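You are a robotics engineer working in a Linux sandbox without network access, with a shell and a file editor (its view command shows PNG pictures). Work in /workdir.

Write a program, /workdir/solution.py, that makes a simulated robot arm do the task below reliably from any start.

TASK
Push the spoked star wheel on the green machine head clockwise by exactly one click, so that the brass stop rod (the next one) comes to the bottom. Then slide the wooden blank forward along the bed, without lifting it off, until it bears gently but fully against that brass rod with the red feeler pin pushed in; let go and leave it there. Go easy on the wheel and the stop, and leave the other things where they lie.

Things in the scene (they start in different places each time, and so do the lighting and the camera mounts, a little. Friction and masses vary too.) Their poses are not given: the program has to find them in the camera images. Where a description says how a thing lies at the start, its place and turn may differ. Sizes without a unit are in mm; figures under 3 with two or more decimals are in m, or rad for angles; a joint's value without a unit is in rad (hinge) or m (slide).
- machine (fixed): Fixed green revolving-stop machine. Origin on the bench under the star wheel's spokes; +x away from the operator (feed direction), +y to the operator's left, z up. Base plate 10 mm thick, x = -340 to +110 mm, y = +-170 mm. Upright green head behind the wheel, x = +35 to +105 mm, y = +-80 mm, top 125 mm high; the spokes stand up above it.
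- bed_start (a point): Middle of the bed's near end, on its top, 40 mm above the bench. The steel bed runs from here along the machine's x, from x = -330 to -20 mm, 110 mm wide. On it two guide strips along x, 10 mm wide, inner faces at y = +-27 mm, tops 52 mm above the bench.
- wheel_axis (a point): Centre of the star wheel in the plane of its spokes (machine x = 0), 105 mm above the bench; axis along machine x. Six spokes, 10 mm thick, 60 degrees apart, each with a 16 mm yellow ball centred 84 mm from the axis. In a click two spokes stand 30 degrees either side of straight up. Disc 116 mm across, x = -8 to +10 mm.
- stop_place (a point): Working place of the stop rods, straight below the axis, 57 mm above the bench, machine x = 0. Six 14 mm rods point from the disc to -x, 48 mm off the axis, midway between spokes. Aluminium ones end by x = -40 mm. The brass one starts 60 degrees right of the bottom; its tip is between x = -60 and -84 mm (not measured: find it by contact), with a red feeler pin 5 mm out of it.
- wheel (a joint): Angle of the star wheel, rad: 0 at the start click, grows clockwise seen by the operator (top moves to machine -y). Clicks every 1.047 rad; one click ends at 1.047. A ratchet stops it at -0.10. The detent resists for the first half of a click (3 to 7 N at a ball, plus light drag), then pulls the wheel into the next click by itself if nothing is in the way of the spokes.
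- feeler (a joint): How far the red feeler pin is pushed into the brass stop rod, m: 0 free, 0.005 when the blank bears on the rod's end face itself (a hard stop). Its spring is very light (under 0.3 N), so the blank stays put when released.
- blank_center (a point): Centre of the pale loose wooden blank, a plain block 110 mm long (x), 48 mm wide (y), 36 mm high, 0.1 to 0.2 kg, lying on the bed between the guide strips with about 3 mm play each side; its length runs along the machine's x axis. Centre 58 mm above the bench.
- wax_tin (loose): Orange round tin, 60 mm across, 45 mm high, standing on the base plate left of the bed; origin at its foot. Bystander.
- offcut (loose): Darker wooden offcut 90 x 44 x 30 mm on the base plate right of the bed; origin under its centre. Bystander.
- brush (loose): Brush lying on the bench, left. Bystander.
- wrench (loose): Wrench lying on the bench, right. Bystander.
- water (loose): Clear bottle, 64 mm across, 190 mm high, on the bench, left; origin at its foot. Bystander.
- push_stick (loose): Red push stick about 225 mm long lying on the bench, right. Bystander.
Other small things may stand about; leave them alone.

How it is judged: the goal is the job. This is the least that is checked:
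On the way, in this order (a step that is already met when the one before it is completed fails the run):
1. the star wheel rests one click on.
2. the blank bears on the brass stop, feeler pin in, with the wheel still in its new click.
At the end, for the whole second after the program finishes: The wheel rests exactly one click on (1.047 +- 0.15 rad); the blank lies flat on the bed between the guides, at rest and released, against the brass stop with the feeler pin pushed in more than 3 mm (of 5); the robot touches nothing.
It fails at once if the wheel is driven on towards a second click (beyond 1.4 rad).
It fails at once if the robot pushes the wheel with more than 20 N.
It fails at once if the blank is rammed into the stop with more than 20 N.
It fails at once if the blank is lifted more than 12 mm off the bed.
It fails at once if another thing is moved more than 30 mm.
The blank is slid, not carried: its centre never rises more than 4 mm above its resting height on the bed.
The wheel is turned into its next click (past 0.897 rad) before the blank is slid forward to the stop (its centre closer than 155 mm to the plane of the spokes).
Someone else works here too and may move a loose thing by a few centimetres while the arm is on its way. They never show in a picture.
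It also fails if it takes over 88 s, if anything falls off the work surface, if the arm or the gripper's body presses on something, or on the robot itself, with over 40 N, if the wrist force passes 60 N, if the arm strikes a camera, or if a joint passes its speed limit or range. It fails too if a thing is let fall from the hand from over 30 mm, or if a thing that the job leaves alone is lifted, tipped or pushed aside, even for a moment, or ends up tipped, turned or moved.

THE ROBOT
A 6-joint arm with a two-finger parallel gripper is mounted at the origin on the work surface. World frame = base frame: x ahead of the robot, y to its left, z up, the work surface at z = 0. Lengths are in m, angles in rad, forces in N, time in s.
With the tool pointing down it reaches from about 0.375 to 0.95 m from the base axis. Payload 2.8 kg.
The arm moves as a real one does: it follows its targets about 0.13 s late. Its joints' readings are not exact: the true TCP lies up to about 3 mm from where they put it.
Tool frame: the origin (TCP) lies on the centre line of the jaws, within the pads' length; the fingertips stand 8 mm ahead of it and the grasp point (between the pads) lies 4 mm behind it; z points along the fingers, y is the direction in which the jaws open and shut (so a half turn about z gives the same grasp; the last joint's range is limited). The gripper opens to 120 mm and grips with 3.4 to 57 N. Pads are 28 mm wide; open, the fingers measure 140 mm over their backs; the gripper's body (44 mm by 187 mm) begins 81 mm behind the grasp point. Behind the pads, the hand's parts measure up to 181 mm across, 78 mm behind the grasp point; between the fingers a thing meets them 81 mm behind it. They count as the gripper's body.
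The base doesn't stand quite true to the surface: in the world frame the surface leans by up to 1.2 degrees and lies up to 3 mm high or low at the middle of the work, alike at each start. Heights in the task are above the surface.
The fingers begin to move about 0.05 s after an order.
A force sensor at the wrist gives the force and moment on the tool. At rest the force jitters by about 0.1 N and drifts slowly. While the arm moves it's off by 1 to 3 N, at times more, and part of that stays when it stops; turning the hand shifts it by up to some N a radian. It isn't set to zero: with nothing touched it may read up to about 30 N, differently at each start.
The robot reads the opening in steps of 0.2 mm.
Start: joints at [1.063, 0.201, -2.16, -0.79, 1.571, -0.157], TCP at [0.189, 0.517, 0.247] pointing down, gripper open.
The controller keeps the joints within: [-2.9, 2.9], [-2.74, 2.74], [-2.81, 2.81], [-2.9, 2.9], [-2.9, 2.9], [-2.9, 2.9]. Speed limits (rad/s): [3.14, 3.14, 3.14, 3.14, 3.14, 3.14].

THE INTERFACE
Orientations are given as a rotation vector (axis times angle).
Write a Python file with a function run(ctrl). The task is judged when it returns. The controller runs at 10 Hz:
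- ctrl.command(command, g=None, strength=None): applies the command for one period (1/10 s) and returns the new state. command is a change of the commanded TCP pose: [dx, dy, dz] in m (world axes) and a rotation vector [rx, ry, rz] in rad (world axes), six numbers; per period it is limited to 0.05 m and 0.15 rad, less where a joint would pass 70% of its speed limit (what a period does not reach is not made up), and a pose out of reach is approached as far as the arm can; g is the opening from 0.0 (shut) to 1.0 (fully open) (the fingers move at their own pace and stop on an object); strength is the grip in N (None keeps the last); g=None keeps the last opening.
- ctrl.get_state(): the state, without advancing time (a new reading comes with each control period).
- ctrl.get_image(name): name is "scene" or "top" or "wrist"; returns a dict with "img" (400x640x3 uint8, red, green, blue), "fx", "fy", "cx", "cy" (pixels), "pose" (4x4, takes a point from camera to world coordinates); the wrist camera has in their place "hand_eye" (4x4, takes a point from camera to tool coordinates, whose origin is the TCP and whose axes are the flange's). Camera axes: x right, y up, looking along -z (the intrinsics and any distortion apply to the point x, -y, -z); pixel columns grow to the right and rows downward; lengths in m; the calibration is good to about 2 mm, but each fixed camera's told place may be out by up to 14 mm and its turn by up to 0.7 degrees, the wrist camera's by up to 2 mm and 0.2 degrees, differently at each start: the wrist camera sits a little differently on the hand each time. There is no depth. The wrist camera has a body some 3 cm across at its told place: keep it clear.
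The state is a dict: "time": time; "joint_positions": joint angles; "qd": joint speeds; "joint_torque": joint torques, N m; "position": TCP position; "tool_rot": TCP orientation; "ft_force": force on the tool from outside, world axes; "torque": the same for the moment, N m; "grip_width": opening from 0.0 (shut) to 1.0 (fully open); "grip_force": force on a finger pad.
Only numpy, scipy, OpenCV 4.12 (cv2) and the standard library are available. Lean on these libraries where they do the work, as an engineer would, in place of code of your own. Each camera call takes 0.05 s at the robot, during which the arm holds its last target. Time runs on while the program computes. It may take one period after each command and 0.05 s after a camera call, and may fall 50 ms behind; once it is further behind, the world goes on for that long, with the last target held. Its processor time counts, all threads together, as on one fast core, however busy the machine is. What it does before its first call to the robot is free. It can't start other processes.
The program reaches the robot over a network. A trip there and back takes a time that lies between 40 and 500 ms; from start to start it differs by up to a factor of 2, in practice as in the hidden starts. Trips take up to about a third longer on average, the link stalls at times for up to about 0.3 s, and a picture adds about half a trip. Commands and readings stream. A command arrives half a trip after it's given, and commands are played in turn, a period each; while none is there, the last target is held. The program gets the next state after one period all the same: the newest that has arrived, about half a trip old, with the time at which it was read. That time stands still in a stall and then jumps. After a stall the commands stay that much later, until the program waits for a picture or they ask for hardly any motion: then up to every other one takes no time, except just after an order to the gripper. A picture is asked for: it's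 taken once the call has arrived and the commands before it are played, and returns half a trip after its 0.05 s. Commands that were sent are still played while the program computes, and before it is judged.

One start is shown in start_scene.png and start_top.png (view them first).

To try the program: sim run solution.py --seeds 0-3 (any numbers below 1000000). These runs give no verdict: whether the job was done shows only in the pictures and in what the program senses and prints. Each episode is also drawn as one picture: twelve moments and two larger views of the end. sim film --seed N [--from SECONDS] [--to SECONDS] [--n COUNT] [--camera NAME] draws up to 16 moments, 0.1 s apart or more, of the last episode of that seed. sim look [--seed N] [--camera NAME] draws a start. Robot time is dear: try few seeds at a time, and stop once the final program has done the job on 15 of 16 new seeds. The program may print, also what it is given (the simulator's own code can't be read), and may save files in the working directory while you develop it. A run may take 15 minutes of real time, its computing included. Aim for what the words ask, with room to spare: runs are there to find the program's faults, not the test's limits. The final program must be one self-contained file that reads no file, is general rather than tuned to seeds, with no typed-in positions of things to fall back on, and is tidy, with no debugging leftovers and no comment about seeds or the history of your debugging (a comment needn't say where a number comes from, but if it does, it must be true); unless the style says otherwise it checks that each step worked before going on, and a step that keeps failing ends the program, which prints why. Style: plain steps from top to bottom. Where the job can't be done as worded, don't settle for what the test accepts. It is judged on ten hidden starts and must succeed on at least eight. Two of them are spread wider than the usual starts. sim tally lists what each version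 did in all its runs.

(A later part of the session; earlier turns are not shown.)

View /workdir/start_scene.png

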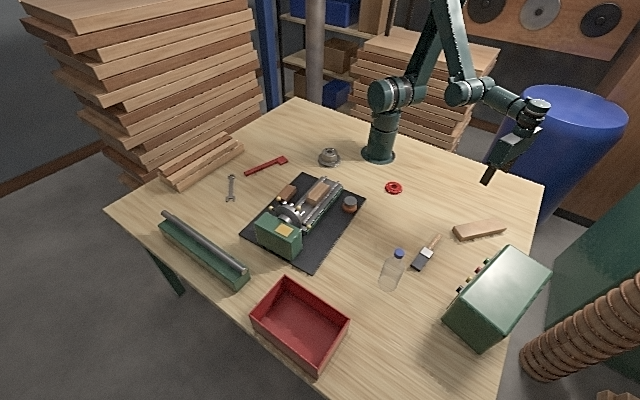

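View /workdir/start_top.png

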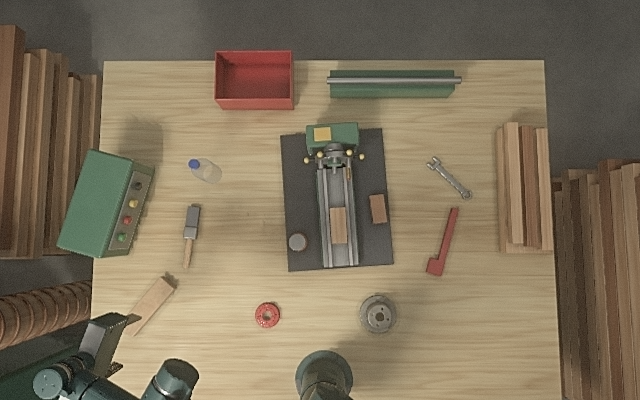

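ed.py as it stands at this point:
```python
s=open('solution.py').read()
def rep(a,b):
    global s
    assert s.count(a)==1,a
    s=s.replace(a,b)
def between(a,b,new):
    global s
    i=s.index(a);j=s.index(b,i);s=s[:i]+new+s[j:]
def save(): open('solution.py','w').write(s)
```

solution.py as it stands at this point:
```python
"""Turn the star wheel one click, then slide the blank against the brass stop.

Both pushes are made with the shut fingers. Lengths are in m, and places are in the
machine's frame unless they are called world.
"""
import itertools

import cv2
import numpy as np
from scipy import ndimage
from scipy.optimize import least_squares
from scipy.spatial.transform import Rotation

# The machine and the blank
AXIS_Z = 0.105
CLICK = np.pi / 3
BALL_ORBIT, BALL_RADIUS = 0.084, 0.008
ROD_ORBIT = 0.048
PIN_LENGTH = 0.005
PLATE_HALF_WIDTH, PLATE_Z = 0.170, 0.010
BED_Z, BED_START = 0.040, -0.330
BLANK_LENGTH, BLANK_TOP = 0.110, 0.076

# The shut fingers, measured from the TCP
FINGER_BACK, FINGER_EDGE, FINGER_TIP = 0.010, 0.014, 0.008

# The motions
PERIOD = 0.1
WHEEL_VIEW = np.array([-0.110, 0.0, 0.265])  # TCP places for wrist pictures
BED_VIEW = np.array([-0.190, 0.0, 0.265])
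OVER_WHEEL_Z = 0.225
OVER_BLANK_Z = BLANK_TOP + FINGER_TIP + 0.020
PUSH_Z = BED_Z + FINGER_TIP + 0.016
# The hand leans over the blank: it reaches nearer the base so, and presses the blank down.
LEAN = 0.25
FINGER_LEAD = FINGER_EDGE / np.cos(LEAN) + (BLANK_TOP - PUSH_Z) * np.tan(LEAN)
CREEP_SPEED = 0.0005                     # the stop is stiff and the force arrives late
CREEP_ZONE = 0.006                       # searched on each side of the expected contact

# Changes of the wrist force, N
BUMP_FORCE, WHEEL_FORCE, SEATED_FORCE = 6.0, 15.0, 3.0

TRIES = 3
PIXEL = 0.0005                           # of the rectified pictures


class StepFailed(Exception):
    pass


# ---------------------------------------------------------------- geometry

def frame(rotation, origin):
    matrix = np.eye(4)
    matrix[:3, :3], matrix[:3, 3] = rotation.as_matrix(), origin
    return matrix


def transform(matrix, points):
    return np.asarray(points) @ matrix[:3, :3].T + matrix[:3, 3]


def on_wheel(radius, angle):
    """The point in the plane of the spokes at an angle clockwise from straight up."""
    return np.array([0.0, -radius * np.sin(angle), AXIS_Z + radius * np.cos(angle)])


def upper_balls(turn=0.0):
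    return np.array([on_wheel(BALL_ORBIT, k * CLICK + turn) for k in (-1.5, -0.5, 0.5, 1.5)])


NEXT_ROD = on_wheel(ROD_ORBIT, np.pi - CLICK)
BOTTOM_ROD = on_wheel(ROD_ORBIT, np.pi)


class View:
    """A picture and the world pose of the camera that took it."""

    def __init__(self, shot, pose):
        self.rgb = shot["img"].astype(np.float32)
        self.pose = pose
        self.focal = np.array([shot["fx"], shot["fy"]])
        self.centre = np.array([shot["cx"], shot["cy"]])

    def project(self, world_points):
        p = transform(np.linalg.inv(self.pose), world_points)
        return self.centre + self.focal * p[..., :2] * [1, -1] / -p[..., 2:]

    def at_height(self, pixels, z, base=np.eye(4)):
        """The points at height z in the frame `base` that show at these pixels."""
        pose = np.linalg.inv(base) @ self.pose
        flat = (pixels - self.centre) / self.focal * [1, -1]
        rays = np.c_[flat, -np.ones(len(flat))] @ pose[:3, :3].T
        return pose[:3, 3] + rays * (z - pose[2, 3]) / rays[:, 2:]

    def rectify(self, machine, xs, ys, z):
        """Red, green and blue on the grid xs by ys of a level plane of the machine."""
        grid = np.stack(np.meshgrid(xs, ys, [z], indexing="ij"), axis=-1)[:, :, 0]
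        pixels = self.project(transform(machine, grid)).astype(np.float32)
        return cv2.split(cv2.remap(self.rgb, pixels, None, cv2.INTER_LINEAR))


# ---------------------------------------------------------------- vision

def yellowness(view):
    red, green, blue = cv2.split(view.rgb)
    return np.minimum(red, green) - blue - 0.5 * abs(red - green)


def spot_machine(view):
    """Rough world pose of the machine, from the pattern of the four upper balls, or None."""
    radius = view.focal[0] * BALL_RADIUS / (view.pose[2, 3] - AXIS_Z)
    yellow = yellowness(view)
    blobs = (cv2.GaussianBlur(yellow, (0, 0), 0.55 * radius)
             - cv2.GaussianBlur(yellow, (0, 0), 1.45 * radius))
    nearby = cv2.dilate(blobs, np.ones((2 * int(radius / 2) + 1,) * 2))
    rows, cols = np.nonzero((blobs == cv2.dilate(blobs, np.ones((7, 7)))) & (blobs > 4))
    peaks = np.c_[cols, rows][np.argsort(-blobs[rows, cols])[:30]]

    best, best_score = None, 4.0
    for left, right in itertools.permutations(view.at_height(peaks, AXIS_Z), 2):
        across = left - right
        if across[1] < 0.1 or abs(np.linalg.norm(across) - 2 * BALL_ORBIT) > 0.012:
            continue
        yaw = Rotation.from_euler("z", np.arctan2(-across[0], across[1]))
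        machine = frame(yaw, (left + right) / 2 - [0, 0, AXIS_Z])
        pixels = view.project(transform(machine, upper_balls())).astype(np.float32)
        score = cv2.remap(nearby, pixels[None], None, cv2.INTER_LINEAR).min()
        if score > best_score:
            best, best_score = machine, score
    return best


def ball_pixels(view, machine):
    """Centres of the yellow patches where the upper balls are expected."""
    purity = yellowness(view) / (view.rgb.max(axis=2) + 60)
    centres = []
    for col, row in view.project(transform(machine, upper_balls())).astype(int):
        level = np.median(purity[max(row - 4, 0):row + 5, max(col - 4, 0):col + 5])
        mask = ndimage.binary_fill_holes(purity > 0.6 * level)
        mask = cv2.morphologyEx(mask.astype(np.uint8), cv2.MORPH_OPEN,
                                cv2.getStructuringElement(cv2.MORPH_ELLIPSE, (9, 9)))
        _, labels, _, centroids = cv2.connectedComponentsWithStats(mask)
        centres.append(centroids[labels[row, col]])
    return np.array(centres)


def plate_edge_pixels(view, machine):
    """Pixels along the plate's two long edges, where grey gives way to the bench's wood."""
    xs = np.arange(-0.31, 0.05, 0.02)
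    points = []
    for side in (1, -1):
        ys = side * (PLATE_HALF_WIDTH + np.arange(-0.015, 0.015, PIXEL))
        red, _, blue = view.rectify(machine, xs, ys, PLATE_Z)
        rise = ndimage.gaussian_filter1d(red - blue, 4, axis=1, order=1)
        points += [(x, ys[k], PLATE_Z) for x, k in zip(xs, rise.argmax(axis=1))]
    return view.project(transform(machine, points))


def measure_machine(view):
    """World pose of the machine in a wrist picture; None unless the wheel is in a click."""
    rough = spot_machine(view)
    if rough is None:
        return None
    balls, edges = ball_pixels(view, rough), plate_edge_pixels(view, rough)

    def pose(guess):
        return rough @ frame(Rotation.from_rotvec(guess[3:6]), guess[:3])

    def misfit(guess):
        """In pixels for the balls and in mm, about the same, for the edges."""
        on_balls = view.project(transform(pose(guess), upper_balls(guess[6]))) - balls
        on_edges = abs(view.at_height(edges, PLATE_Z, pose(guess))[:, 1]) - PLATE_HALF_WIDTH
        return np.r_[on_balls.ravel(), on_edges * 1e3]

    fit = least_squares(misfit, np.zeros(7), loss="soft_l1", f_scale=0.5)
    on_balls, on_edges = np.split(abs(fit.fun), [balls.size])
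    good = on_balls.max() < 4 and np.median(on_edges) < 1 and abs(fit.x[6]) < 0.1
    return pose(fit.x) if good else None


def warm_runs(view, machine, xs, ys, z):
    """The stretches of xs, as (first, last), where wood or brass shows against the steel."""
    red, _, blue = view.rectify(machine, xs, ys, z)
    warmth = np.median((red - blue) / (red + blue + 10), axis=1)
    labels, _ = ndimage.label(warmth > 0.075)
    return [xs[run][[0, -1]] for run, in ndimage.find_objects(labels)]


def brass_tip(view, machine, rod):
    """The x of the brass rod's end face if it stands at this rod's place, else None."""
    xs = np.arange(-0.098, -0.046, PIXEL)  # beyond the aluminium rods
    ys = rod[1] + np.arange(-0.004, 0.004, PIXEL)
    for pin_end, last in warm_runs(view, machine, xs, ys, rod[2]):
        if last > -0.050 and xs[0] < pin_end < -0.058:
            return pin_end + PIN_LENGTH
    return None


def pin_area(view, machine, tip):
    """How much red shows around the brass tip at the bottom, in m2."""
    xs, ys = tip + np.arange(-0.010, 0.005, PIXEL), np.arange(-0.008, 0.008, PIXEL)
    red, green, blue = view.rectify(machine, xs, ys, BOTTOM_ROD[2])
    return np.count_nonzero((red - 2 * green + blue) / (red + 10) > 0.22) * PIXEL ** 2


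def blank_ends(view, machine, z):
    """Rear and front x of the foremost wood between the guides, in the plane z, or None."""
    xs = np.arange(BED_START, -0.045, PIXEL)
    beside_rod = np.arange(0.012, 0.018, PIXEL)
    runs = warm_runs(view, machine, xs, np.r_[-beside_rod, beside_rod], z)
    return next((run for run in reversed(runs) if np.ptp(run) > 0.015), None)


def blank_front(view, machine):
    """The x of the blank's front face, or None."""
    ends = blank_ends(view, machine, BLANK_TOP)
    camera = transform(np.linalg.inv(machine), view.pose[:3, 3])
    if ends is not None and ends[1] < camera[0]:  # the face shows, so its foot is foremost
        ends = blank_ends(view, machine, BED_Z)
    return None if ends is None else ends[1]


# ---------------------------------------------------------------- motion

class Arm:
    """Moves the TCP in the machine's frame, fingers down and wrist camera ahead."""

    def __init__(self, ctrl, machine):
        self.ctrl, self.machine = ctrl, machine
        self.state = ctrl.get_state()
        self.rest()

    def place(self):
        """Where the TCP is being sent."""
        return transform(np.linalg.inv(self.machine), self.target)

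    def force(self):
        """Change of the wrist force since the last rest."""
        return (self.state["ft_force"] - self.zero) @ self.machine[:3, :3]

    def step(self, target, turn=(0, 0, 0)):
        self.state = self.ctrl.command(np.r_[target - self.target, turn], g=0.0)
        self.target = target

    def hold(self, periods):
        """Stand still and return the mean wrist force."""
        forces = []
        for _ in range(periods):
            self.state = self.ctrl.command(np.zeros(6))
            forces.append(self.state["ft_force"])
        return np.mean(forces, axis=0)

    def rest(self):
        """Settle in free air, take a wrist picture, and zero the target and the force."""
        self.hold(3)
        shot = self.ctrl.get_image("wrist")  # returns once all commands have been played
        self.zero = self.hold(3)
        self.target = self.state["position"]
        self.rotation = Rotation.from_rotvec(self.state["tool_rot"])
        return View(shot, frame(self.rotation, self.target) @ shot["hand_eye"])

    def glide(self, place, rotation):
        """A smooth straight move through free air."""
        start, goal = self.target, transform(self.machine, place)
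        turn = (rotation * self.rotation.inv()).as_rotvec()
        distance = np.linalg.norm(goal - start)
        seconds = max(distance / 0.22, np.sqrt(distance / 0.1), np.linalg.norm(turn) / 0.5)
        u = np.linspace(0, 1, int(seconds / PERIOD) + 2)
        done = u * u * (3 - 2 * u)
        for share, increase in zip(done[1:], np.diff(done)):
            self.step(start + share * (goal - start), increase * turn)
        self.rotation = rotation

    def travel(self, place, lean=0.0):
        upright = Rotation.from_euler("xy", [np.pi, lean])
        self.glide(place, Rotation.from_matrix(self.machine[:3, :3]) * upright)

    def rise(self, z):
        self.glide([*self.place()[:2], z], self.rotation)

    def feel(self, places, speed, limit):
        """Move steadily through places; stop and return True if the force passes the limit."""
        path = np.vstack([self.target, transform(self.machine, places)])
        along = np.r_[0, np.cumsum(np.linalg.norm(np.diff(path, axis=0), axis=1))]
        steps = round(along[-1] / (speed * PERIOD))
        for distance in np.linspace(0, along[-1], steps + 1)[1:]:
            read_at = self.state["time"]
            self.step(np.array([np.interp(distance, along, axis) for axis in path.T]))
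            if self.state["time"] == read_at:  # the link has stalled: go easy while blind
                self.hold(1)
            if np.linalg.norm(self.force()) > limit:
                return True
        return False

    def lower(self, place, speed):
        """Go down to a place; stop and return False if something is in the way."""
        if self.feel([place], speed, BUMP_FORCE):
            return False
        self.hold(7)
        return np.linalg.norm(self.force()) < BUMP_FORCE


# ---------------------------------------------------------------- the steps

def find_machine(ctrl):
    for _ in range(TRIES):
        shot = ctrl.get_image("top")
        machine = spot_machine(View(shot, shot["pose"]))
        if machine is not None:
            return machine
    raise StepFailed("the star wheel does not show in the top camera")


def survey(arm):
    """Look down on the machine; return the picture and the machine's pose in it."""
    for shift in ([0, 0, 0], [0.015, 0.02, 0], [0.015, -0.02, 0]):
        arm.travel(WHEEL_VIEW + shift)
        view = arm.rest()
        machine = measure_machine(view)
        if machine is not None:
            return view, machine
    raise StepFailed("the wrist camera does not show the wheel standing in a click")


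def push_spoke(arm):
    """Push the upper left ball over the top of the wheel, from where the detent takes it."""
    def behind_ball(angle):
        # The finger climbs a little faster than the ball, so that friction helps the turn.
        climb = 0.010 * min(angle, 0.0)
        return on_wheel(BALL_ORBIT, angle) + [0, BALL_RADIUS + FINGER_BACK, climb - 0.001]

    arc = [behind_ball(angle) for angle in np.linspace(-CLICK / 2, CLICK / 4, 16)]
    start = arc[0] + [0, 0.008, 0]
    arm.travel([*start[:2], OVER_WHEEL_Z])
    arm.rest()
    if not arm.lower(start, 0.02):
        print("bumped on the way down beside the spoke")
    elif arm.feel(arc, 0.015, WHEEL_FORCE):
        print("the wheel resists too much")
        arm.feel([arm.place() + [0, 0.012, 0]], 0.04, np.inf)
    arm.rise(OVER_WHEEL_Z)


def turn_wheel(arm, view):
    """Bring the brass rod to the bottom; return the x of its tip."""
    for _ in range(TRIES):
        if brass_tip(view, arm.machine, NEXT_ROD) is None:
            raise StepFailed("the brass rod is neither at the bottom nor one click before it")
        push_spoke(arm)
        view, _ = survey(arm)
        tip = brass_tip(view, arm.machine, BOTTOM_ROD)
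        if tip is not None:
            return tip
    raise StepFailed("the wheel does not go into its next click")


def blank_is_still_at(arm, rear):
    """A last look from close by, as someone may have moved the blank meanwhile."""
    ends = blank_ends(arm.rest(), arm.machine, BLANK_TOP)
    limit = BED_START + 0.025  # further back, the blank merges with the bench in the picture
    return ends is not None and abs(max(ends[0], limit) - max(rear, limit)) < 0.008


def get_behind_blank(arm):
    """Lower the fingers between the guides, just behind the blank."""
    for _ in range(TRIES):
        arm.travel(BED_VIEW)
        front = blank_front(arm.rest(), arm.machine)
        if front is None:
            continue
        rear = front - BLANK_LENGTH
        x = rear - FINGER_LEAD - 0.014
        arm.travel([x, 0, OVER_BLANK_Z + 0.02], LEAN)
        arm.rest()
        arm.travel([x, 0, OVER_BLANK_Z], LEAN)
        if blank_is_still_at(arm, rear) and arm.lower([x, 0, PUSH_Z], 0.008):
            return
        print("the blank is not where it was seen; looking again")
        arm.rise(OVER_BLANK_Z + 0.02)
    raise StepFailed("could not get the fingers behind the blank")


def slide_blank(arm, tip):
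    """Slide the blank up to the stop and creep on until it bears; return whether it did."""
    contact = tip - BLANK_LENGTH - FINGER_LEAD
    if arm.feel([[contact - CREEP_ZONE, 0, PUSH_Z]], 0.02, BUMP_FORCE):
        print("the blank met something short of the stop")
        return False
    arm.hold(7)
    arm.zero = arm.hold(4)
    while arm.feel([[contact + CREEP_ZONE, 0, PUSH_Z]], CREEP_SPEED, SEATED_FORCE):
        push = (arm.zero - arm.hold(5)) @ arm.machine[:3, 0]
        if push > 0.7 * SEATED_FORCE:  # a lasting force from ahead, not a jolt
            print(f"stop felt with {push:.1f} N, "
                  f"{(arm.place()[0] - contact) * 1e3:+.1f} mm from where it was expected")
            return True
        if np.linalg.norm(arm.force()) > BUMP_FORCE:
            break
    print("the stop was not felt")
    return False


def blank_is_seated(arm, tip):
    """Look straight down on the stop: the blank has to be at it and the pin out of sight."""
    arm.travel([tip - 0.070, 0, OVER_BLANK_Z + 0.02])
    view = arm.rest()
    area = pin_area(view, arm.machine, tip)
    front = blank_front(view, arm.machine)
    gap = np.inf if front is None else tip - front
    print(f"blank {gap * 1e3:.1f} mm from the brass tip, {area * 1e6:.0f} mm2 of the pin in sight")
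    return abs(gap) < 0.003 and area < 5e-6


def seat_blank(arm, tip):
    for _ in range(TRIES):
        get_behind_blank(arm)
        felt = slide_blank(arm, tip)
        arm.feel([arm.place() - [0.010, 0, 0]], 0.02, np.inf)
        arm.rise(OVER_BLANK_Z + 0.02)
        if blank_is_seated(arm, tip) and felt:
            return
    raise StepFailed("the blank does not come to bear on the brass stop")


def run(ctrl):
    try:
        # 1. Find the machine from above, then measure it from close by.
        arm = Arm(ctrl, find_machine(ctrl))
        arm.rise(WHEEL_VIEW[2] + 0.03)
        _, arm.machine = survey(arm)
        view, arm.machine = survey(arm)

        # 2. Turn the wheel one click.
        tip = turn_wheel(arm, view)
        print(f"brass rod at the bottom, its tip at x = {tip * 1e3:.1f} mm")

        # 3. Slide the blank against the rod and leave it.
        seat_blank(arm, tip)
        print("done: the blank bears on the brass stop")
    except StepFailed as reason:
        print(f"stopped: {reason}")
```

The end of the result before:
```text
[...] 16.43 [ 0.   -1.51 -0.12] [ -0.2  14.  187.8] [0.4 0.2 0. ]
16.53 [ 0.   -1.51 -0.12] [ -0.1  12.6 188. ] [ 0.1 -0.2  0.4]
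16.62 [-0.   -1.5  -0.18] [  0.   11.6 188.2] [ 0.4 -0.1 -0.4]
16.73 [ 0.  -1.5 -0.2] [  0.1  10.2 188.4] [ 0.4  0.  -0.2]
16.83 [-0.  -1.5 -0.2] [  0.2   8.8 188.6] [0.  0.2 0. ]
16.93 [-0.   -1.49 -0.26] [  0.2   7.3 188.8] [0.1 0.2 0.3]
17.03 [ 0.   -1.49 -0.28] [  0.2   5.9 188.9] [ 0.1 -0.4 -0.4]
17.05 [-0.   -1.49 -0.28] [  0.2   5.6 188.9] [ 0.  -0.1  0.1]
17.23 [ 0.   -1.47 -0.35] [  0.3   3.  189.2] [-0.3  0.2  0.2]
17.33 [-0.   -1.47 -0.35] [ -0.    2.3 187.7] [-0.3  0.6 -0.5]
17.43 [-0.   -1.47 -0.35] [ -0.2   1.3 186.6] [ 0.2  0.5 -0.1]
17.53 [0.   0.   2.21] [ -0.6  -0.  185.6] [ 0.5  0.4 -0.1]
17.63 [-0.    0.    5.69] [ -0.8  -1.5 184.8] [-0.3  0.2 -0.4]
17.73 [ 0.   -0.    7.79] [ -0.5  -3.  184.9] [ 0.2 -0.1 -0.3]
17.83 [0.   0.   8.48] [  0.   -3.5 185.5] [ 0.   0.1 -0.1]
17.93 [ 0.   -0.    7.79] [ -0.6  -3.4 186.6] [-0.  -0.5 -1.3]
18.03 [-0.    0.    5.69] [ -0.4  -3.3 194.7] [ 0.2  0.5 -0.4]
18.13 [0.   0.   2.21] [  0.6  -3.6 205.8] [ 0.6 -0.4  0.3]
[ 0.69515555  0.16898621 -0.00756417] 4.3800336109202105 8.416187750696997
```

```bash
cd /workdir; python3 - <<'E'
from ed import *
rep("climb = 0.010 *","climb = 0.016 *")
rep("start = arc[0] + [0, 0.008, 0]","start = arc[0] + [0, 0.008, -0.006]  # a run-up along the arc's tangent")
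rep("abs(gap) < 0.003","-0.006 < gap < 0.003")
save()
E
sim run solution.py --seeds 100-103
```

```text
seed 100: ran (56.23 s)
  peaks (forces smoothed over 0.04 s; joint_speed as a share of its limit): {'wrist_N': 5.8, 'joint_speed': 0.21}
  printed:
    brass rod at the bottom, its tip at x = -62.5 mm
    stop felt with 4.4 N, +1.8 mm from where it was expected
    blank -0.0 mm from the brass tip, 0 mm2 of the pin in sight
    done: the blank bears on the brass stop
seed 101: ran (57.64 s, 0.07 s of it while the program computed)
  peaks (forces smoothed over 0.04 s; joint_speed as a share of its limit): {'wrist_N': 6.72, 'joint_speed': 0.24}
  printed:
    brass rod at the bottom, its tip at x = -74.5 mm
    stop felt with 2.8 N, +1.4 mm from where it was expected
    blank 0.5 mm from the brass tip, 0 mm2 of the pin in sight
    done: the blank bears on the brass stop
seed 102: ran (49.99 s, 0.09 s of it while the program computed)
  peaks (forces smoothed over 0.04 s; joint_speed as a share of its limit): {'wrist_N': 6.7, 'joint_speed': 0.23}
  printed:
    brass rod at the bottom, its tip at x = -84.5 mm
    stop felt with 2.6 N, -1.4 mm from where it was expected
    blank -0.5 mm from the brass tip, 0 mm2 of the pin in sight
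    done: the blank bears on the brass stop
seed 103: ran (59.03 s)
  peaks (forces smoothed over 0.04 s; joint_speed as a share of its limit): {'wrist_N': 7.83, 'joint_speed': 0.24}
  printed:
    brass rod at the bottom, its tip at x = -69.5 mm
    stop felt with 4.4 N, +2.7 mm from where it was expected
    blank -2.5 mm from the brass tip, 0 mm2 of the pin in sight
    done: the blank bears on the brass stop
seed 100 drawn, picture: /workdir/pics/film_15_100.png
seed 101 drawn, picture: /workdir/pics/film_15_101.png
seed 102 drawn, picture: /workdir/pics/film_15_102.png
seed 103 drawn, picture: /workdir/pics/film_15_103.png
4 run
```

```bash
cd /workdir; cat solution.py; sim run solution.py --seeds 104-109
```

```text
"""Turn the star wheel one click, then slide the blank against the brass stop.

Both pushes are made with the shut fingers. Lengths are in m, and places are in the
machine's frame unless they are called world.
"""
import itertools

import cv2
import numpy as np
from scipy import ndimage
from scipy.optimize import least_squares
from scipy.spatial.transform import Rotation

# The machine and the blank
AXIS_Z = 0.105
CLICK = np.pi / 3
BALL_ORBIT, BALL_RADIUS = 0.084, 0.008
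ROD_ORBIT = 0.048
PIN_LENGTH = 0.005
PLATE_HALF_WIDTH, PLATE_Z = 0.170, 0.010
BED_Z, BED_START = 0.040, -0.330
BLANK_LENGTH, BLANK_TOP = 0.110, 0.076

# The shut fingers, measured from the TCP
FINGER_BACK, FINGER_EDGE, FINGER_TIP = 0.010, 0.014, 0.008

# The motions
PERIOD = 0.1
WHEEL_VIEW = np.array([-0.110, 0.0, 0.265])  # TCP places for wrist pictures
BED_VIEW = np.array([-0.190, 0.0, 0.265])
OVER_WHEEL_Z = 0.225
OVER_BLANK_Z = BLANK_TOP + FINGER_TIP + 0.020
PUSH_Z = BED_Z + FINGER_TIP + 0.016
# The hand leans over the blank: it reaches nearer the base so, and presses the blank down.
LEAN = 0.25
FINGER_LEAD = FINGER_EDGE / np.cos(LEAN) + (BLANK_TOP - PUSH_Z) * np.tan(LEAN)
CREEP_SPEED = 0.0005                     # the stop is stiff and the force arrives late
CREEP_ZONE = 0.006                       # searched on each side of the expected contact

# Changes of the wrist force, N
BUMP_FORCE, WHEEL_FORCE, SEATED_FORCE = 6.0, 15.0, 3.0

TRIES = 3
PIXEL = 0.0005                           # of the rectified pictures


class StepFailed(Exception):
    pass


# ---------------------------------------------------------------- geometry

def frame(rotation, origin):
    matrix = np.eye(4)
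    matrix[:3, :3], matrix[:3, 3] = rotation.as_matrix(), origin
    return matrix


def transform(matrix, points):
    return np.asarray(points) @ matrix[:3, :3].T + matrix[:3, 3]


def on_wheel(radius, angle):
    """The point in the plane of the spokes at an angle clockwise from straight up."""
    return np.array([0.0, -radius * np.sin(angle), AXIS_Z + radius * np.cos(angle)])


def upper_balls(turn=0.0):
    return np.array([on_wheel(BALL_ORBIT, k * CLICK + turn) for k in (-1.5, -0.5, 0.5, 1.5)])


NEXT_ROD = on_wheel(ROD_ORBIT, np.pi - CLICK)
BOTTOM_ROD = on_wheel(ROD_ORBIT, np.pi)


class View:
    """A picture and the world pose of the camera that took it."""

    def __init__(self, shot, pose):
        self.rgb = shot["img"].astype(np.float32)
        self.pose = pose
        self.focal = np.array([shot["fx"], shot["fy"]])
        self.centre = np.array([shot["cx"], shot["cy"]])

    def project(self, world_points):
        p = transform(np.linalg.inv(self.pose), world_points)
        return self.centre + self.focal * p[..., :2] * [1, -1] / -p[..., 2:]

    def at_height(self, pixels, z, base=np.eye(4)):
        """The points at height z in the frame `base` that show at these pixels."""
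        pose = np.linalg.inv(base) @ self.pose
        flat = (pixels - self.centre) / self.focal * [1, -1]
        rays = np.c_[flat, -np.ones(len(flat))] @ pose[:3, :3].T
        return pose[:3, 3] + rays * (z - pose[2, 3]) / rays[:, 2:]

    def rectify(self, machine, xs, ys, z):
        """Red, green and blue on the grid xs by ys of a level plane of the machine."""
        grid = np.stack(np.meshgrid(xs, ys, [z], indexing="ij"), axis=-1)[:, :, 0]
        pixels = self.project(transform(machine, grid)).astype(np.float32)
        return cv2.split(cv2.remap(self.rgb, pixels, None, cv2.INTER_LINEAR))


# ---------------------------------------------------------------- vision

def yellowness(view):
    red, green, blue = cv2.split(view.rgb)
    return np.minimum(red, green) - blue - 0.5 * abs(red - green)


def spot_machine(view):
    """Rough world pose of the machine, from the pattern of the four upper balls, or None."""
    radius = view.focal[0] * BALL_RADIUS / (view.pose[2, 3] - AXIS_Z)
    yellow = yellowness(view)
    blobs = (cv2.GaussianBlur(yellow, (0, 0), 0.55 * radius)
             - cv2.GaussianBlur(yellow, (0, 0), 1.45 * radius))
    nearby = cv2.dilate(blobs, np.ones((2 * int(radius / 2) + 1,) * 2))
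    rows, cols = np.nonzero((blobs == cv2.dilate(blobs, np.ones((7, 7)))) & (blobs > 4))
    peaks = np.c_[cols, rows][np.argsort(-blobs[rows, cols])[:30]]

    best, best_score = None, 4.0
    for left, right in itertools.permutations(view.at_height(peaks, AXIS_Z), 2):
        across = left - right
        if across[1] < 0.1 or abs(np.linalg.norm(across) - 2 * BALL_ORBIT) > 0.012:
            continue
        yaw = Rotation.from_euler("z", np.arctan2(-across[0], across[1]))
        machine = frame(yaw, (left + right) / 2 - [0, 0, AXIS_Z])
        pixels = view.project(transform(machine, upper_balls())).astype(np.float32)
        score = cv2.remap(nearby, pixels[None], None, cv2.INTER_LINEAR).min()
        if score > best_score:
            best, best_score = machine, score
    return best


def ball_pixels(view, machine):
    """Centres of the yellow patches where the upper balls are expected."""
    purity = yellowness(view) / (view.rgb.max(axis=2) + 60)
    centres = []
    for col, row in view.project(transform(machine, upper_balls())).astype(int):
        level = np.median(purity[max(row - 4, 0):row + 5, max(col - 4, 0):col + 5])
        mask = ndimage.binary_fill_holes(purity > 0.6 * level)
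        mask = cv2.morphologyEx(mask.astype(np.uint8), cv2.MORPH_OPEN,
                                cv2.getStructuringElement(cv2.MORPH_ELLIPSE, (9, 9)))
        _, labels, _, centroids = cv2.connectedComponentsWithStats(mask)
        centres.append(centroids[labels[row, col]])
    return np.array(centres)


def plate_edge_pixels(view, machine):
    """Pixels along the plate's two long edges, where grey gives way to the bench's wood."""
    xs = np.arange(-0.31, 0.05, 0.02)
    points = []
    for side in (1, -1):
        ys = side * (PLATE_HALF_WIDTH + np.arange(-0.015, 0.015, PIXEL))
        red, _, blue = view.rectify(machine, xs, ys, PLATE_Z)
        rise = ndimage.gaussian_filter1d(red - blue, 4, axis=1, order=1)
        points += [(x, ys[k], PLATE_Z) for x, k in zip(xs, rise.argmax(axis=1))]
    return view.project(transform(machine, points))


def measure_machine(view):
    """World pose of the machine in a wrist picture; None unless the wheel is in a click."""
    rough = spot_machine(view)
    if rough is None:
        return None
    balls, edges = ball_pixels(view, rough), plate_edge_pixels(view, rough)

    def pose(guess):
        return rough @ frame(Rotation.from_rotvec(guess[3:6]), guess[:3])

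    def misfit(guess):
        """In pixels for the balls and in mm, about the same, for the edges."""
        on_balls = view.project(transform(pose(guess), upper_balls(guess[6]))) - balls
        on_edges = abs(view.at_height(edges, PLATE_Z, pose(guess))[:, 1]) - PLATE_HALF_WIDTH
        return np.r_[on_balls.ravel(), on_edges * 1e3]

    fit = least_squares(misfit, np.zeros(7), loss="soft_l1", f_scale=0.5)
    on_balls, on_edges = np.split(abs(fit.fun), [balls.size])
    good = on_balls.max() < 4 and np.median(on_edges) < 1 and abs(fit.x[6]) < 0.1
    return pose(fit.x) if good else None


def warm_runs(view, machine, xs, ys, z):
    """The stretches of xs, as (first, last), where wood or brass shows against the steel."""
    red, _, blue = view.rectify(machine, xs, ys, z)
    warmth = np.median((red - blue) / (red + blue + 10), axis=1)
    labels, _ = ndimage.label(warmth > 0.075)
    return [xs[run][[0, -1]] for run, in ndimage.find_objects(labels)]


def brass_tip(view, machine, rod):
    """The x of the brass rod's end face if it stands at this rod's place, else None."""
    xs = np.arange(-0.098, -0.046, PIXEL)  # beyond the aluminium rods
    ys = rod[1] + np.arange(-0.004, 0.004, PIXEL)
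    for pin_end, last in warm_runs(view, machine, xs, ys, rod[2]):
        if last > -0.050 and xs[0] < pin_end < -0.058:
            return pin_end + PIN_LENGTH
    return None


def pin_area(view, machine, tip):
    """How much red shows around the brass tip at the bottom, in m2."""
    xs, ys = tip + np.arange(-0.010, 0.005, PIXEL), np.arange(-0.008, 0.008, PIXEL)
    red, green, blue = view.rectify(machine, xs, ys, BOTTOM_ROD[2])
    return np.count_nonzero((red - 2 * green + blue) / (red + 10) > 0.22) * PIXEL ** 2


def blank_ends(view, machine, z):
    """Rear and front x of the foremost wood between the guides, in the plane z, or None."""
    xs = np.arange(BED_START, -0.045, PIXEL)
    beside_rod = np.arange(0.012, 0.018, PIXEL)
    runs = warm_runs(view, machine, xs, np.r_[-beside_rod, beside_rod], z)
    return next((run for run in reversed(runs) if np.ptp(run) > 0.015), None)


def blank_front(view, machine):
    """The x of the blank's front face, or None."""
    ends = blank_ends(view, machine, BLANK_TOP)
    camera = transform(np.linalg.inv(machine), view.pose[:3, 3])
    if ends is not None and ends[1] < camera[0]:  # the face shows, so its foot is foremost
        ends = blank_ends(view, machine, BED_Z)
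    return None if ends is None else ends[1]


# ---------------------------------------------------------------- motion

class Arm:
    """Moves the TCP in the machine's frame, fingers down and wrist camera ahead."""

    def __init__(self, ctrl, machine):
        self.ctrl, self.machine = ctrl, machine
        self.state = ctrl.get_state()
        self.rest()

    def place(self):
        """Where the TCP is being sent."""
        return transform(np.linalg.inv(self.machine), self.target)

    def force(self):
        """Change of the wrist force since the last rest."""
        return (self.state["ft_force"] - self.zero) @ self.machine[:3, :3]

    def step(self, target, turn=(0, 0, 0)):
        self.state = self.ctrl.command(np.r_[target - self.target, turn], g=0.0)
        self.target = target

    def hold(self, periods):
        """Stand still and return the mean wrist force."""
        forces = []
        for _ in range(periods):
            self.state = self.ctrl.command(np.zeros(6))
            forces.append(self.state["ft_force"])
        return np.mean(forces, axis=0)

    def rest(self):
        """Settle in free air, take a wrist picture, and zero the target and the force."""
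        self.hold(3)
        shot = self.ctrl.get_image("wrist")  # returns once all commands have been played
        self.zero = self.hold(3)
        self.target = self.state["position"]
        self.rotation = Rotation.from_rotvec(self.state["tool_rot"])
        return View(shot, frame(self.rotation, self.target) @ shot["hand_eye"])

    def glide(self, place, rotation):
        """A smooth straight move through free air."""
        start, goal = self.target, transform(self.machine, place)
        turn = (rotation * self.rotation.inv()).as_rotvec()
        distance = np.linalg.norm(goal - start)
        seconds = max(distance / 0.22, np.sqrt(distance / 0.1), np.linalg.norm(turn) / 0.5)
        u = np.linspace(0, 1, int(seconds / PERIOD) + 2)
        done = u * u * (3 - 2 * u)
        for share, increase in zip(done[1:], np.diff(done)):
            self.step(start + share * (goal - start), increase * turn)
        self.rotation = rotation

    def travel(self, place, lean=0.0):
        upright = Rotation.from_euler("xy", [np.pi, lean])
        self.glide(place, Rotation.from_matrix(self.machine[:3, :3]) * upright)

    def rise(self, z):
        self.glide([*self.place()[:2], z], self.rotation)

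    def feel(self, places, speed, limit):
        """Move steadily through places; stop and return True if the force passes the limit."""
        path = np.vstack([self.target, transform(self.machine, places)])
        along = np.r_[0, np.cumsum(np.linalg.norm(np.diff(path, axis=0), axis=1))]
        steps = round(along[-1] / (speed * PERIOD))
        for distance in np.linspace(0, along[-1], steps + 1)[1:]:
            read_at = self.state["time"]
            self.step(np.array([np.interp(distance, along, axis) for axis in path.T]))
            if self.state["time"] == read_at:  # the link has stalled: go easy while blind
                self.hold(1)
            if np.linalg.norm(self.force()) > limit:
                return True
        return False

    def lower(self, place, speed):
        """Go down to a place; stop and return False if something is in the way."""
        if self.feel([place], speed, BUMP_FORCE):
            return False
        self.hold(7)
        return np.linalg.norm(self.force()) < BUMP_FORCE


# ---------------------------------------------------------------- the steps

def find_machine(ctrl):
    for _ in range(TRIES):
        shot = ctrl.get_image("top")
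        machine = spot_machine(View(shot, shot["pose"]))
        if machine is not None:
            return machine
    raise StepFailed("the star wheel does not show in the top camera")


def survey(arm):
    """Look down on the machine; return the picture and the machine's pose in it."""
    for shift in ([0, 0, 0], [0.015, 0.02, 0], [0.015, -0.02, 0]):
        arm.travel(WHEEL_VIEW + shift)
        view = arm.rest()
        machine = measure_machine(view)
        if machine is not None:
            return view, machine
    raise StepFailed("the wrist camera does not show the wheel standing in a click")


def push_spoke(arm):
    """Push the upper left ball over the top of the wheel, from where the detent takes it."""
    def behind_ball(angle):
        # The finger climbs a little faster than the ball, so that friction helps the turn.
        climb = 0.016 * min(angle, 0.0)
        return on_wheel(BALL_ORBIT, angle) + [0, BALL_RADIUS + FINGER_BACK, climb - 0.001]

    arc = [behind_ball(angle) for angle in np.linspace(-CLICK / 2, CLICK / 4, 16)]
    start = arc[0] + [0, 0.008, -0.006]  # a run-up along the arc's tangent
    arm.travel([*start[:2], OVER_WHEEL_Z])
    arm.rest()
    if not arm.lower(start, 0.02):
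        print("bumped on the way down beside the spoke")
    elif arm.feel(arc, 0.015, WHEEL_FORCE):
        print("the wheel resists too much")
        arm.feel([arm.place() + [0, 0.012, 0]], 0.04, np.inf)
    arm.rise(OVER_WHEEL_Z)


def turn_wheel(arm, view):
    """Bring the brass rod to the bottom; return the x of its tip."""
    for _ in range(TRIES):
        if brass_tip(view, arm.machine, NEXT_ROD) is None:
            raise StepFailed("the brass rod is neither at the bottom nor one click before it")
        push_spoke(arm)
        view, _ = survey(arm)
        tip = brass_tip(view, arm.machine, BOTTOM_ROD)
        if tip is not None:
            return tip
    raise StepFailed("the wheel does not go into its next click")


def blank_is_still_at(arm, rear):
    """A last look from close by, as someone may have moved the blank meanwhile."""
    ends = blank_ends(arm.rest(), arm.machine, BLANK_TOP)
    limit = BED_START + 0.025  # further back, the blank merges with the bench in the picture
    return ends is not None and abs(max(ends[0], limit) - max(rear, limit)) < 0.008


def get_behind_blank(arm):
    """Lower the fingers between the guides, just behind the blank."""
    for _ in range(TRIES):
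        arm.travel(BED_VIEW)
        front = blank_front(arm.rest(), arm.machine)
        if front is None:
            continue
        rear = front - BLANK_LENGTH
        x = rear - FINGER_LEAD - 0.014
        arm.travel([x, 0, OVER_BLANK_Z + 0.02], LEAN)
        arm.rest()
        arm.travel([x, 0, OVER_BLANK_Z], LEAN)
        if blank_is_still_at(arm, rear) and arm.lower([x, 0, PUSH_Z], 0.008):
            return
        print("the blank is not where it was seen; looking again")
        arm.rise(OVER_BLANK_Z + 0.02)
    raise StepFailed("could not get the fingers behind the blank")


def slide_blank(arm, tip):
    """Slide the blank up to the stop and creep on until it bears; return whether it did."""
    contact = tip - BLANK_LENGTH - FINGER_LEAD
    if arm.feel([[contact - CREEP_ZONE, 0, PUSH_Z]], 0.02, BUMP_FORCE):
        print("the blank met something short of the stop")
        return False
    arm.hold(7)
    arm.zero = arm.hold(4)
    while arm.feel([[contact + CREEP_ZONE, 0, PUSH_Z]], CREEP_SPEED, SEATED_FORCE):
        push = (arm.zero - arm.hold(5)) @ arm.machine[:3, 0]
        if push > 0.7 * SEATED_FORCE:  # a lasting force from ahead, not a jolt
            print(f"stop felt with {push:.1f} N, "
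                  f"{(arm.place()[0] - contact) * 1e3:+.1f} mm from where it was expected")
            return True
        if np.linalg.norm(arm.force()) > BUMP_FORCE:
            break
    print("the stop was not felt")
    return False


def blank_is_seated(arm, tip):
    """Look straight down on the stop: the blank has to be at it and the pin out of sight."""
    arm.travel([tip - 0.070, 0, OVER_BLANK_Z + 0.02])
    view = arm.rest()
    area = pin_area(view, arm.machine, tip)
    front = blank_front(view, arm.machine)
    gap = np.inf if front is None else tip - front
    print(f"blank {gap * 1e3:.1f} mm from the brass tip, {area * 1e6:.0f} mm2 of the pin in sight")
    return -0.006 < gap < 0.003 and area < 5e-6


def seat_blank(arm, tip):
    for _ in range(TRIES):
        get_behind_blank(arm)
        felt = slide_blank(arm, tip)
        arm.feel([arm.place() - [0.010, 0, 0]], 0.02, np.inf)
        arm.rise(OVER_BLANK_Z + 0.02)
        if blank_is_seated(arm, tip) and felt:
            return
    raise StepFailed("the blank does not come to bear on the brass stop")


def run(ctrl):
    try:
        # 1. Find the machine from above, then measure it from close by.
        arm = Arm(ctrl, find_machine(ctrl))
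        arm.rise(WHEEL_VIEW[2] + 0.03)
        _, arm.machine = survey(arm)
        view, arm.machine = survey(arm)

        # 2. Turn the wheel one click.
        tip = turn_wheel(arm, view)
        print(f"brass rod at the bottom, its tip at x = {tip * 1e3:.1f} mm")

        # 3. Slide the blank against the rod and leave it.
        seat_blank(arm, tip)
        print("done: the blank bears on the brass stop")
    except StepFailed as reason:
        print(f"stopped: {reason}")
seed 104: ran (58.37 s, 0.3 s of it while the program computed)
  peaks (forces smoothed over 0.04 s; joint_speed as a share of its limit): {'wrist_N': 6.2, 'joint_speed': 0.19}
  printed:
    brass rod at the bottom, its tip at x = -80.0 mm
    stop felt with 3.7 N, +2.3 mm from where it was expected
    blank -2.0 mm from the brass tip, 0 mm2 of the pin in sight
    done: the blank bears on the brass stop
seed 105: ran (55.92 s, 0.27 s of it while the program computed)
  peaks (forces smoothed over 0.04 s; joint_speed as a share of its limit): {'wrist_N': 8.23, 'joint_speed': 0.2}
  printed:
    brass rod at the bottom, its tip at x = -78.0 mm
    stop felt with 4.8 N, +0.9 mm from where it was expected
    blank -1.0 mm from the brass tip, 0 mm2 of the pin in sight
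    done: the blank bears on the brass stop
seed 106: ran (52.75 s, 0.39 s of it while the program computed)
  peaks (forces smoothed over 0.04 s; joint_speed as a share of its limit): {'wrist_N': 4.87, 'joint_speed': 0.25}
  printed:
    brass rod at the bottom, its tip at x = -84.5 mm
    stop felt with 2.7 N, -0.1 mm from where it was expected
    blank -1.5 mm from the brass tip, 0 mm2 of the pin in sight
    done: the blank bears on the brass stop
seed 107: ran (53.26 s, 0.33 s of it while the program computed)
  peaks (forces smoothed over 0.04 s; joint_speed as a share of its limit): {'wrist_N': 6.65, 'joint_speed': 0.24}
  printed:
    brass rod at the bottom, its tip at x = -72.0 mm
    stop felt with 4.6 N, -0.3 mm from where it was expected
    blank -0.5 mm from the brass tip, 0 mm2 of the pin in sight
    done: the blank bears on the brass stop
seed 108: ran (57.37 s)
  peaks (forces smoothed over 0.04 s; joint_speed as a share of its limit): {'wrist_N': 6.3, 'joint_speed': 0.21}
  printed:
    brass rod at the bottom, its tip at x = -70.0 mm
    stop felt with 4.9 N, +1.7 mm from where it was expected
    blank -1.5 mm from the brass tip, 0 mm2 of the pin in sight
    done: the blank bears on the brass stop
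seed 109: ran (52.2 s)
  peaks (forces smoothed over 0.04 s; joint_speed as a share of its limit): {'wrist_N': 8.41, 'joint_speed': 0.21}
  printed:
    brass rod at the bottom, its tip at x = -64.5 mm
    stop felt with 3.7 N, -0.9 mm from where it was expected
    blank -0.0 mm from the brass tip, 0 mm2 of the pin in sight
    done: the blank bears on the brass stop
seed 104 drawn, picture: /workdir/pics/film_21_104.png
seed 105 drawn, picture: /workdir/pics/film_21_105.png
seed 106 drawn, picture: /workdir/pics/film_21_106.png
seed 107 drawn, picture: /workdir/pics/film_21_107.png
seed 108 drawn, picture: /workdir/pics/film_21_108.png
seed 109 drawn, picture: /workdir/pics/film_21_109.png
6 run
```

```bash
cd /workdir; sim run solution.py --seeds 110-115; sim tally; python3 -c "
import cv2,glob,numpy as np
I=[]
for s in range(100,116):
    im=cv2.imread(glob.glob('pics/film_*_%d.png'%s)[-1]);t=np.hstack([im[675:1075,130:530],cv2.resize(im[755:985,760:1040],(400,400))]);t=cv2.resize(t,(500,250),interpolation=cv2.INTER_AREA)
    cv2.putText(t,str(s),(5,20),0,.7,(0,255,255),2);I.append(t)
cv2.imwrite('d/m.png',np.vstack([np.hstack(I[i:i+4]) for i in range(0,16,4)]))"
```

View /workdir/d/m.png

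```text
seed 110: ran (58.32 s, 0.14 s of it while the program computed)
  peaks (forces smoothed over 0.04 s; joint_speed as a share of its limit): {'wrist_N': 4.39, 'joint_speed': 0.22}
  printed:
    brass rod at the bottom, its tip at x = -66.5 mm
    stop felt with 2.2 N, +1.6 mm from where it was expected
    blank 0.5 mm from the brass tip, 0 mm2 of the pin in sight
    done: the blank bears on the brass stop
seed 111: ran (57.23 s, 0.18 s of it while the program computed)
  peaks (forces smoothed over 0.04 s; joint_speed as a share of its limit): {'wrist_N': 6.12, 'joint_speed': 0.25}
  printed:
    brass rod at the bottom, its tip at x = -65.5 mm
    stop felt with 2.5 N, +1.5 mm from where it was expected
    blank -2.0 mm from the brass tip, 0 mm2 of the pin in sight
    done: the blank bears on the brass stop
seed 112: ran (55.91 s, 0.17 s of it while the program computed)
  peaks (forces smoothed over 0.04 s; joint_speed as a share of its limit): {'wrist_N': 6.08, 'joint_speed': 0.19}
  printed:
    brass rod at the bottom, its tip at x = -76.5 mm
    stop felt with 3.4 N, +0.5 mm from where it was expected
    blank -2.5 mm from the brass tip, 0 mm2 of the pin in sight
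    done: the blank bears on the brass stop
seed 113: ran (52.98 s, 0.19 s of it while the program computed)
  peaks (forces smoothed over 0.04 s; joint_speed as a share of its limit): {'wrist_N': 7.63, 'joint_speed': 0.24}
  printed:
    brass rod at the bottom, its tip at x = -65.0 mm
    stop felt with 4.7 N, -0.9 mm from where it was expected
    blank -2.5 mm from the brass tip, 0 mm2 of the pin in sight
    done: the blank bears on the brass stop
seed 114: ran (55.62 s)
  peaks (forces smoothed over 0.04 s; joint_speed as a share of its limit): {'wrist_N': 6.92, 'joint_speed': 0.24}
  printed:
    brass rod at the bottom, its tip at x = -64.5 mm
    stop felt with 4.7 N, +0.6 mm from where it was expected
    blank -2.0 mm from the brass tip, 0 mm2 of the pin in sight
    done: the blank bears on the brass stop
seed 115: ran (51.99 s)
  peaks (forces smoothed over 0.04 s; joint_speed as a share of its limit): {'wrist_N': 5.23, 'joint_speed': 0.2}
  printed:
    brass rod at the bottom, its tip at x = -74.5 mm
    stop felt with 4.1 N, -1.2 mm from where it was expected
    blank -2.0 mm from the brass tip, 0 mm2 of the pin in sight
    done: the blank bears on the brass stop
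seed 110 drawn, picture: /workdir/pics/film_27_110.png
seed 111 drawn, picture: /workdir/pics/film_27_111.png
seed 112 drawn, picture: /workdir/pics/film_27_112.png
seed 113 drawn, picture: /workdir/pics/film_27_113.png
seed 114 drawn, picture: /workdir/pics/film_27_114.png
seed 115 drawn, picture: /workdir/pics/film_27_115.png
6 run
version 1, cap.py: 1 runs, on seeds 0; peak wrist force 0 N, highest fall 0 mm, largest shift of a thing to be left alone 0 mm
version 2, ex1.py: 1 runs, on seeds 0; peak wrist force 2 N, highest fall 0 mm, largest shift of a thing to be left alone 0 mm
version 3, dev.py: 1 runs, on seeds 0; peak wrist force 7 N, highest fall 0 mm, largest shift of a thing to be left alone 0 mm
version 4, dev.py: 4 runs, on seeds 1-4; peak wrist force 7 N, highest fall 0 mm, largest shift of a thing to be left alone 0 mm
version 5, dev.py: 1 runs, on seeds 5; peak wrist force 6 N, highest fall 0 mm, largest shift of a thing to be left alone 0 mm
version 6, dev.py: 3 runs, on seeds 6-8; peak wrist force 11 N, highest fall 0 mm, largest shift of a thing to be left alone 0 mm
version 7, solution.py as it stands: 16 runs, on seeds 100-115; peak wrist force 8 N, highest fall 0 mm, largest shift of a thing to be left alone 0 mm
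```

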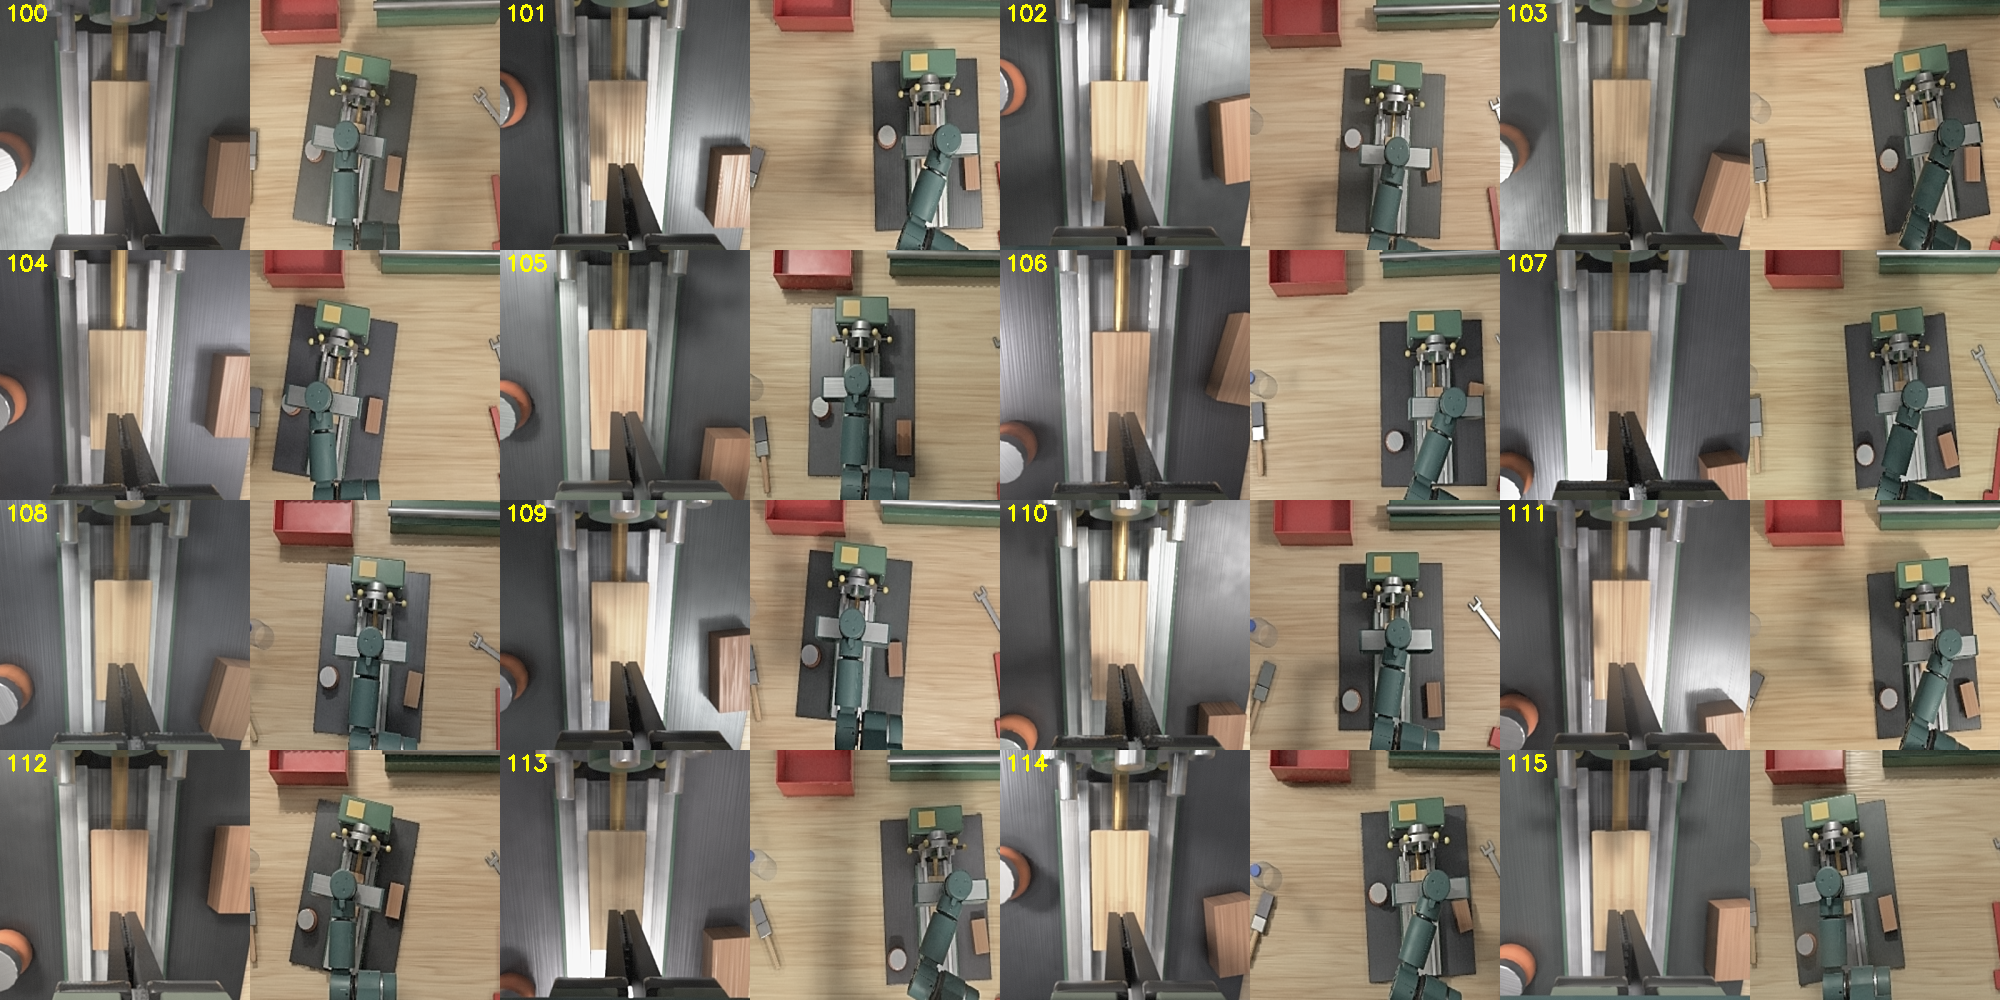

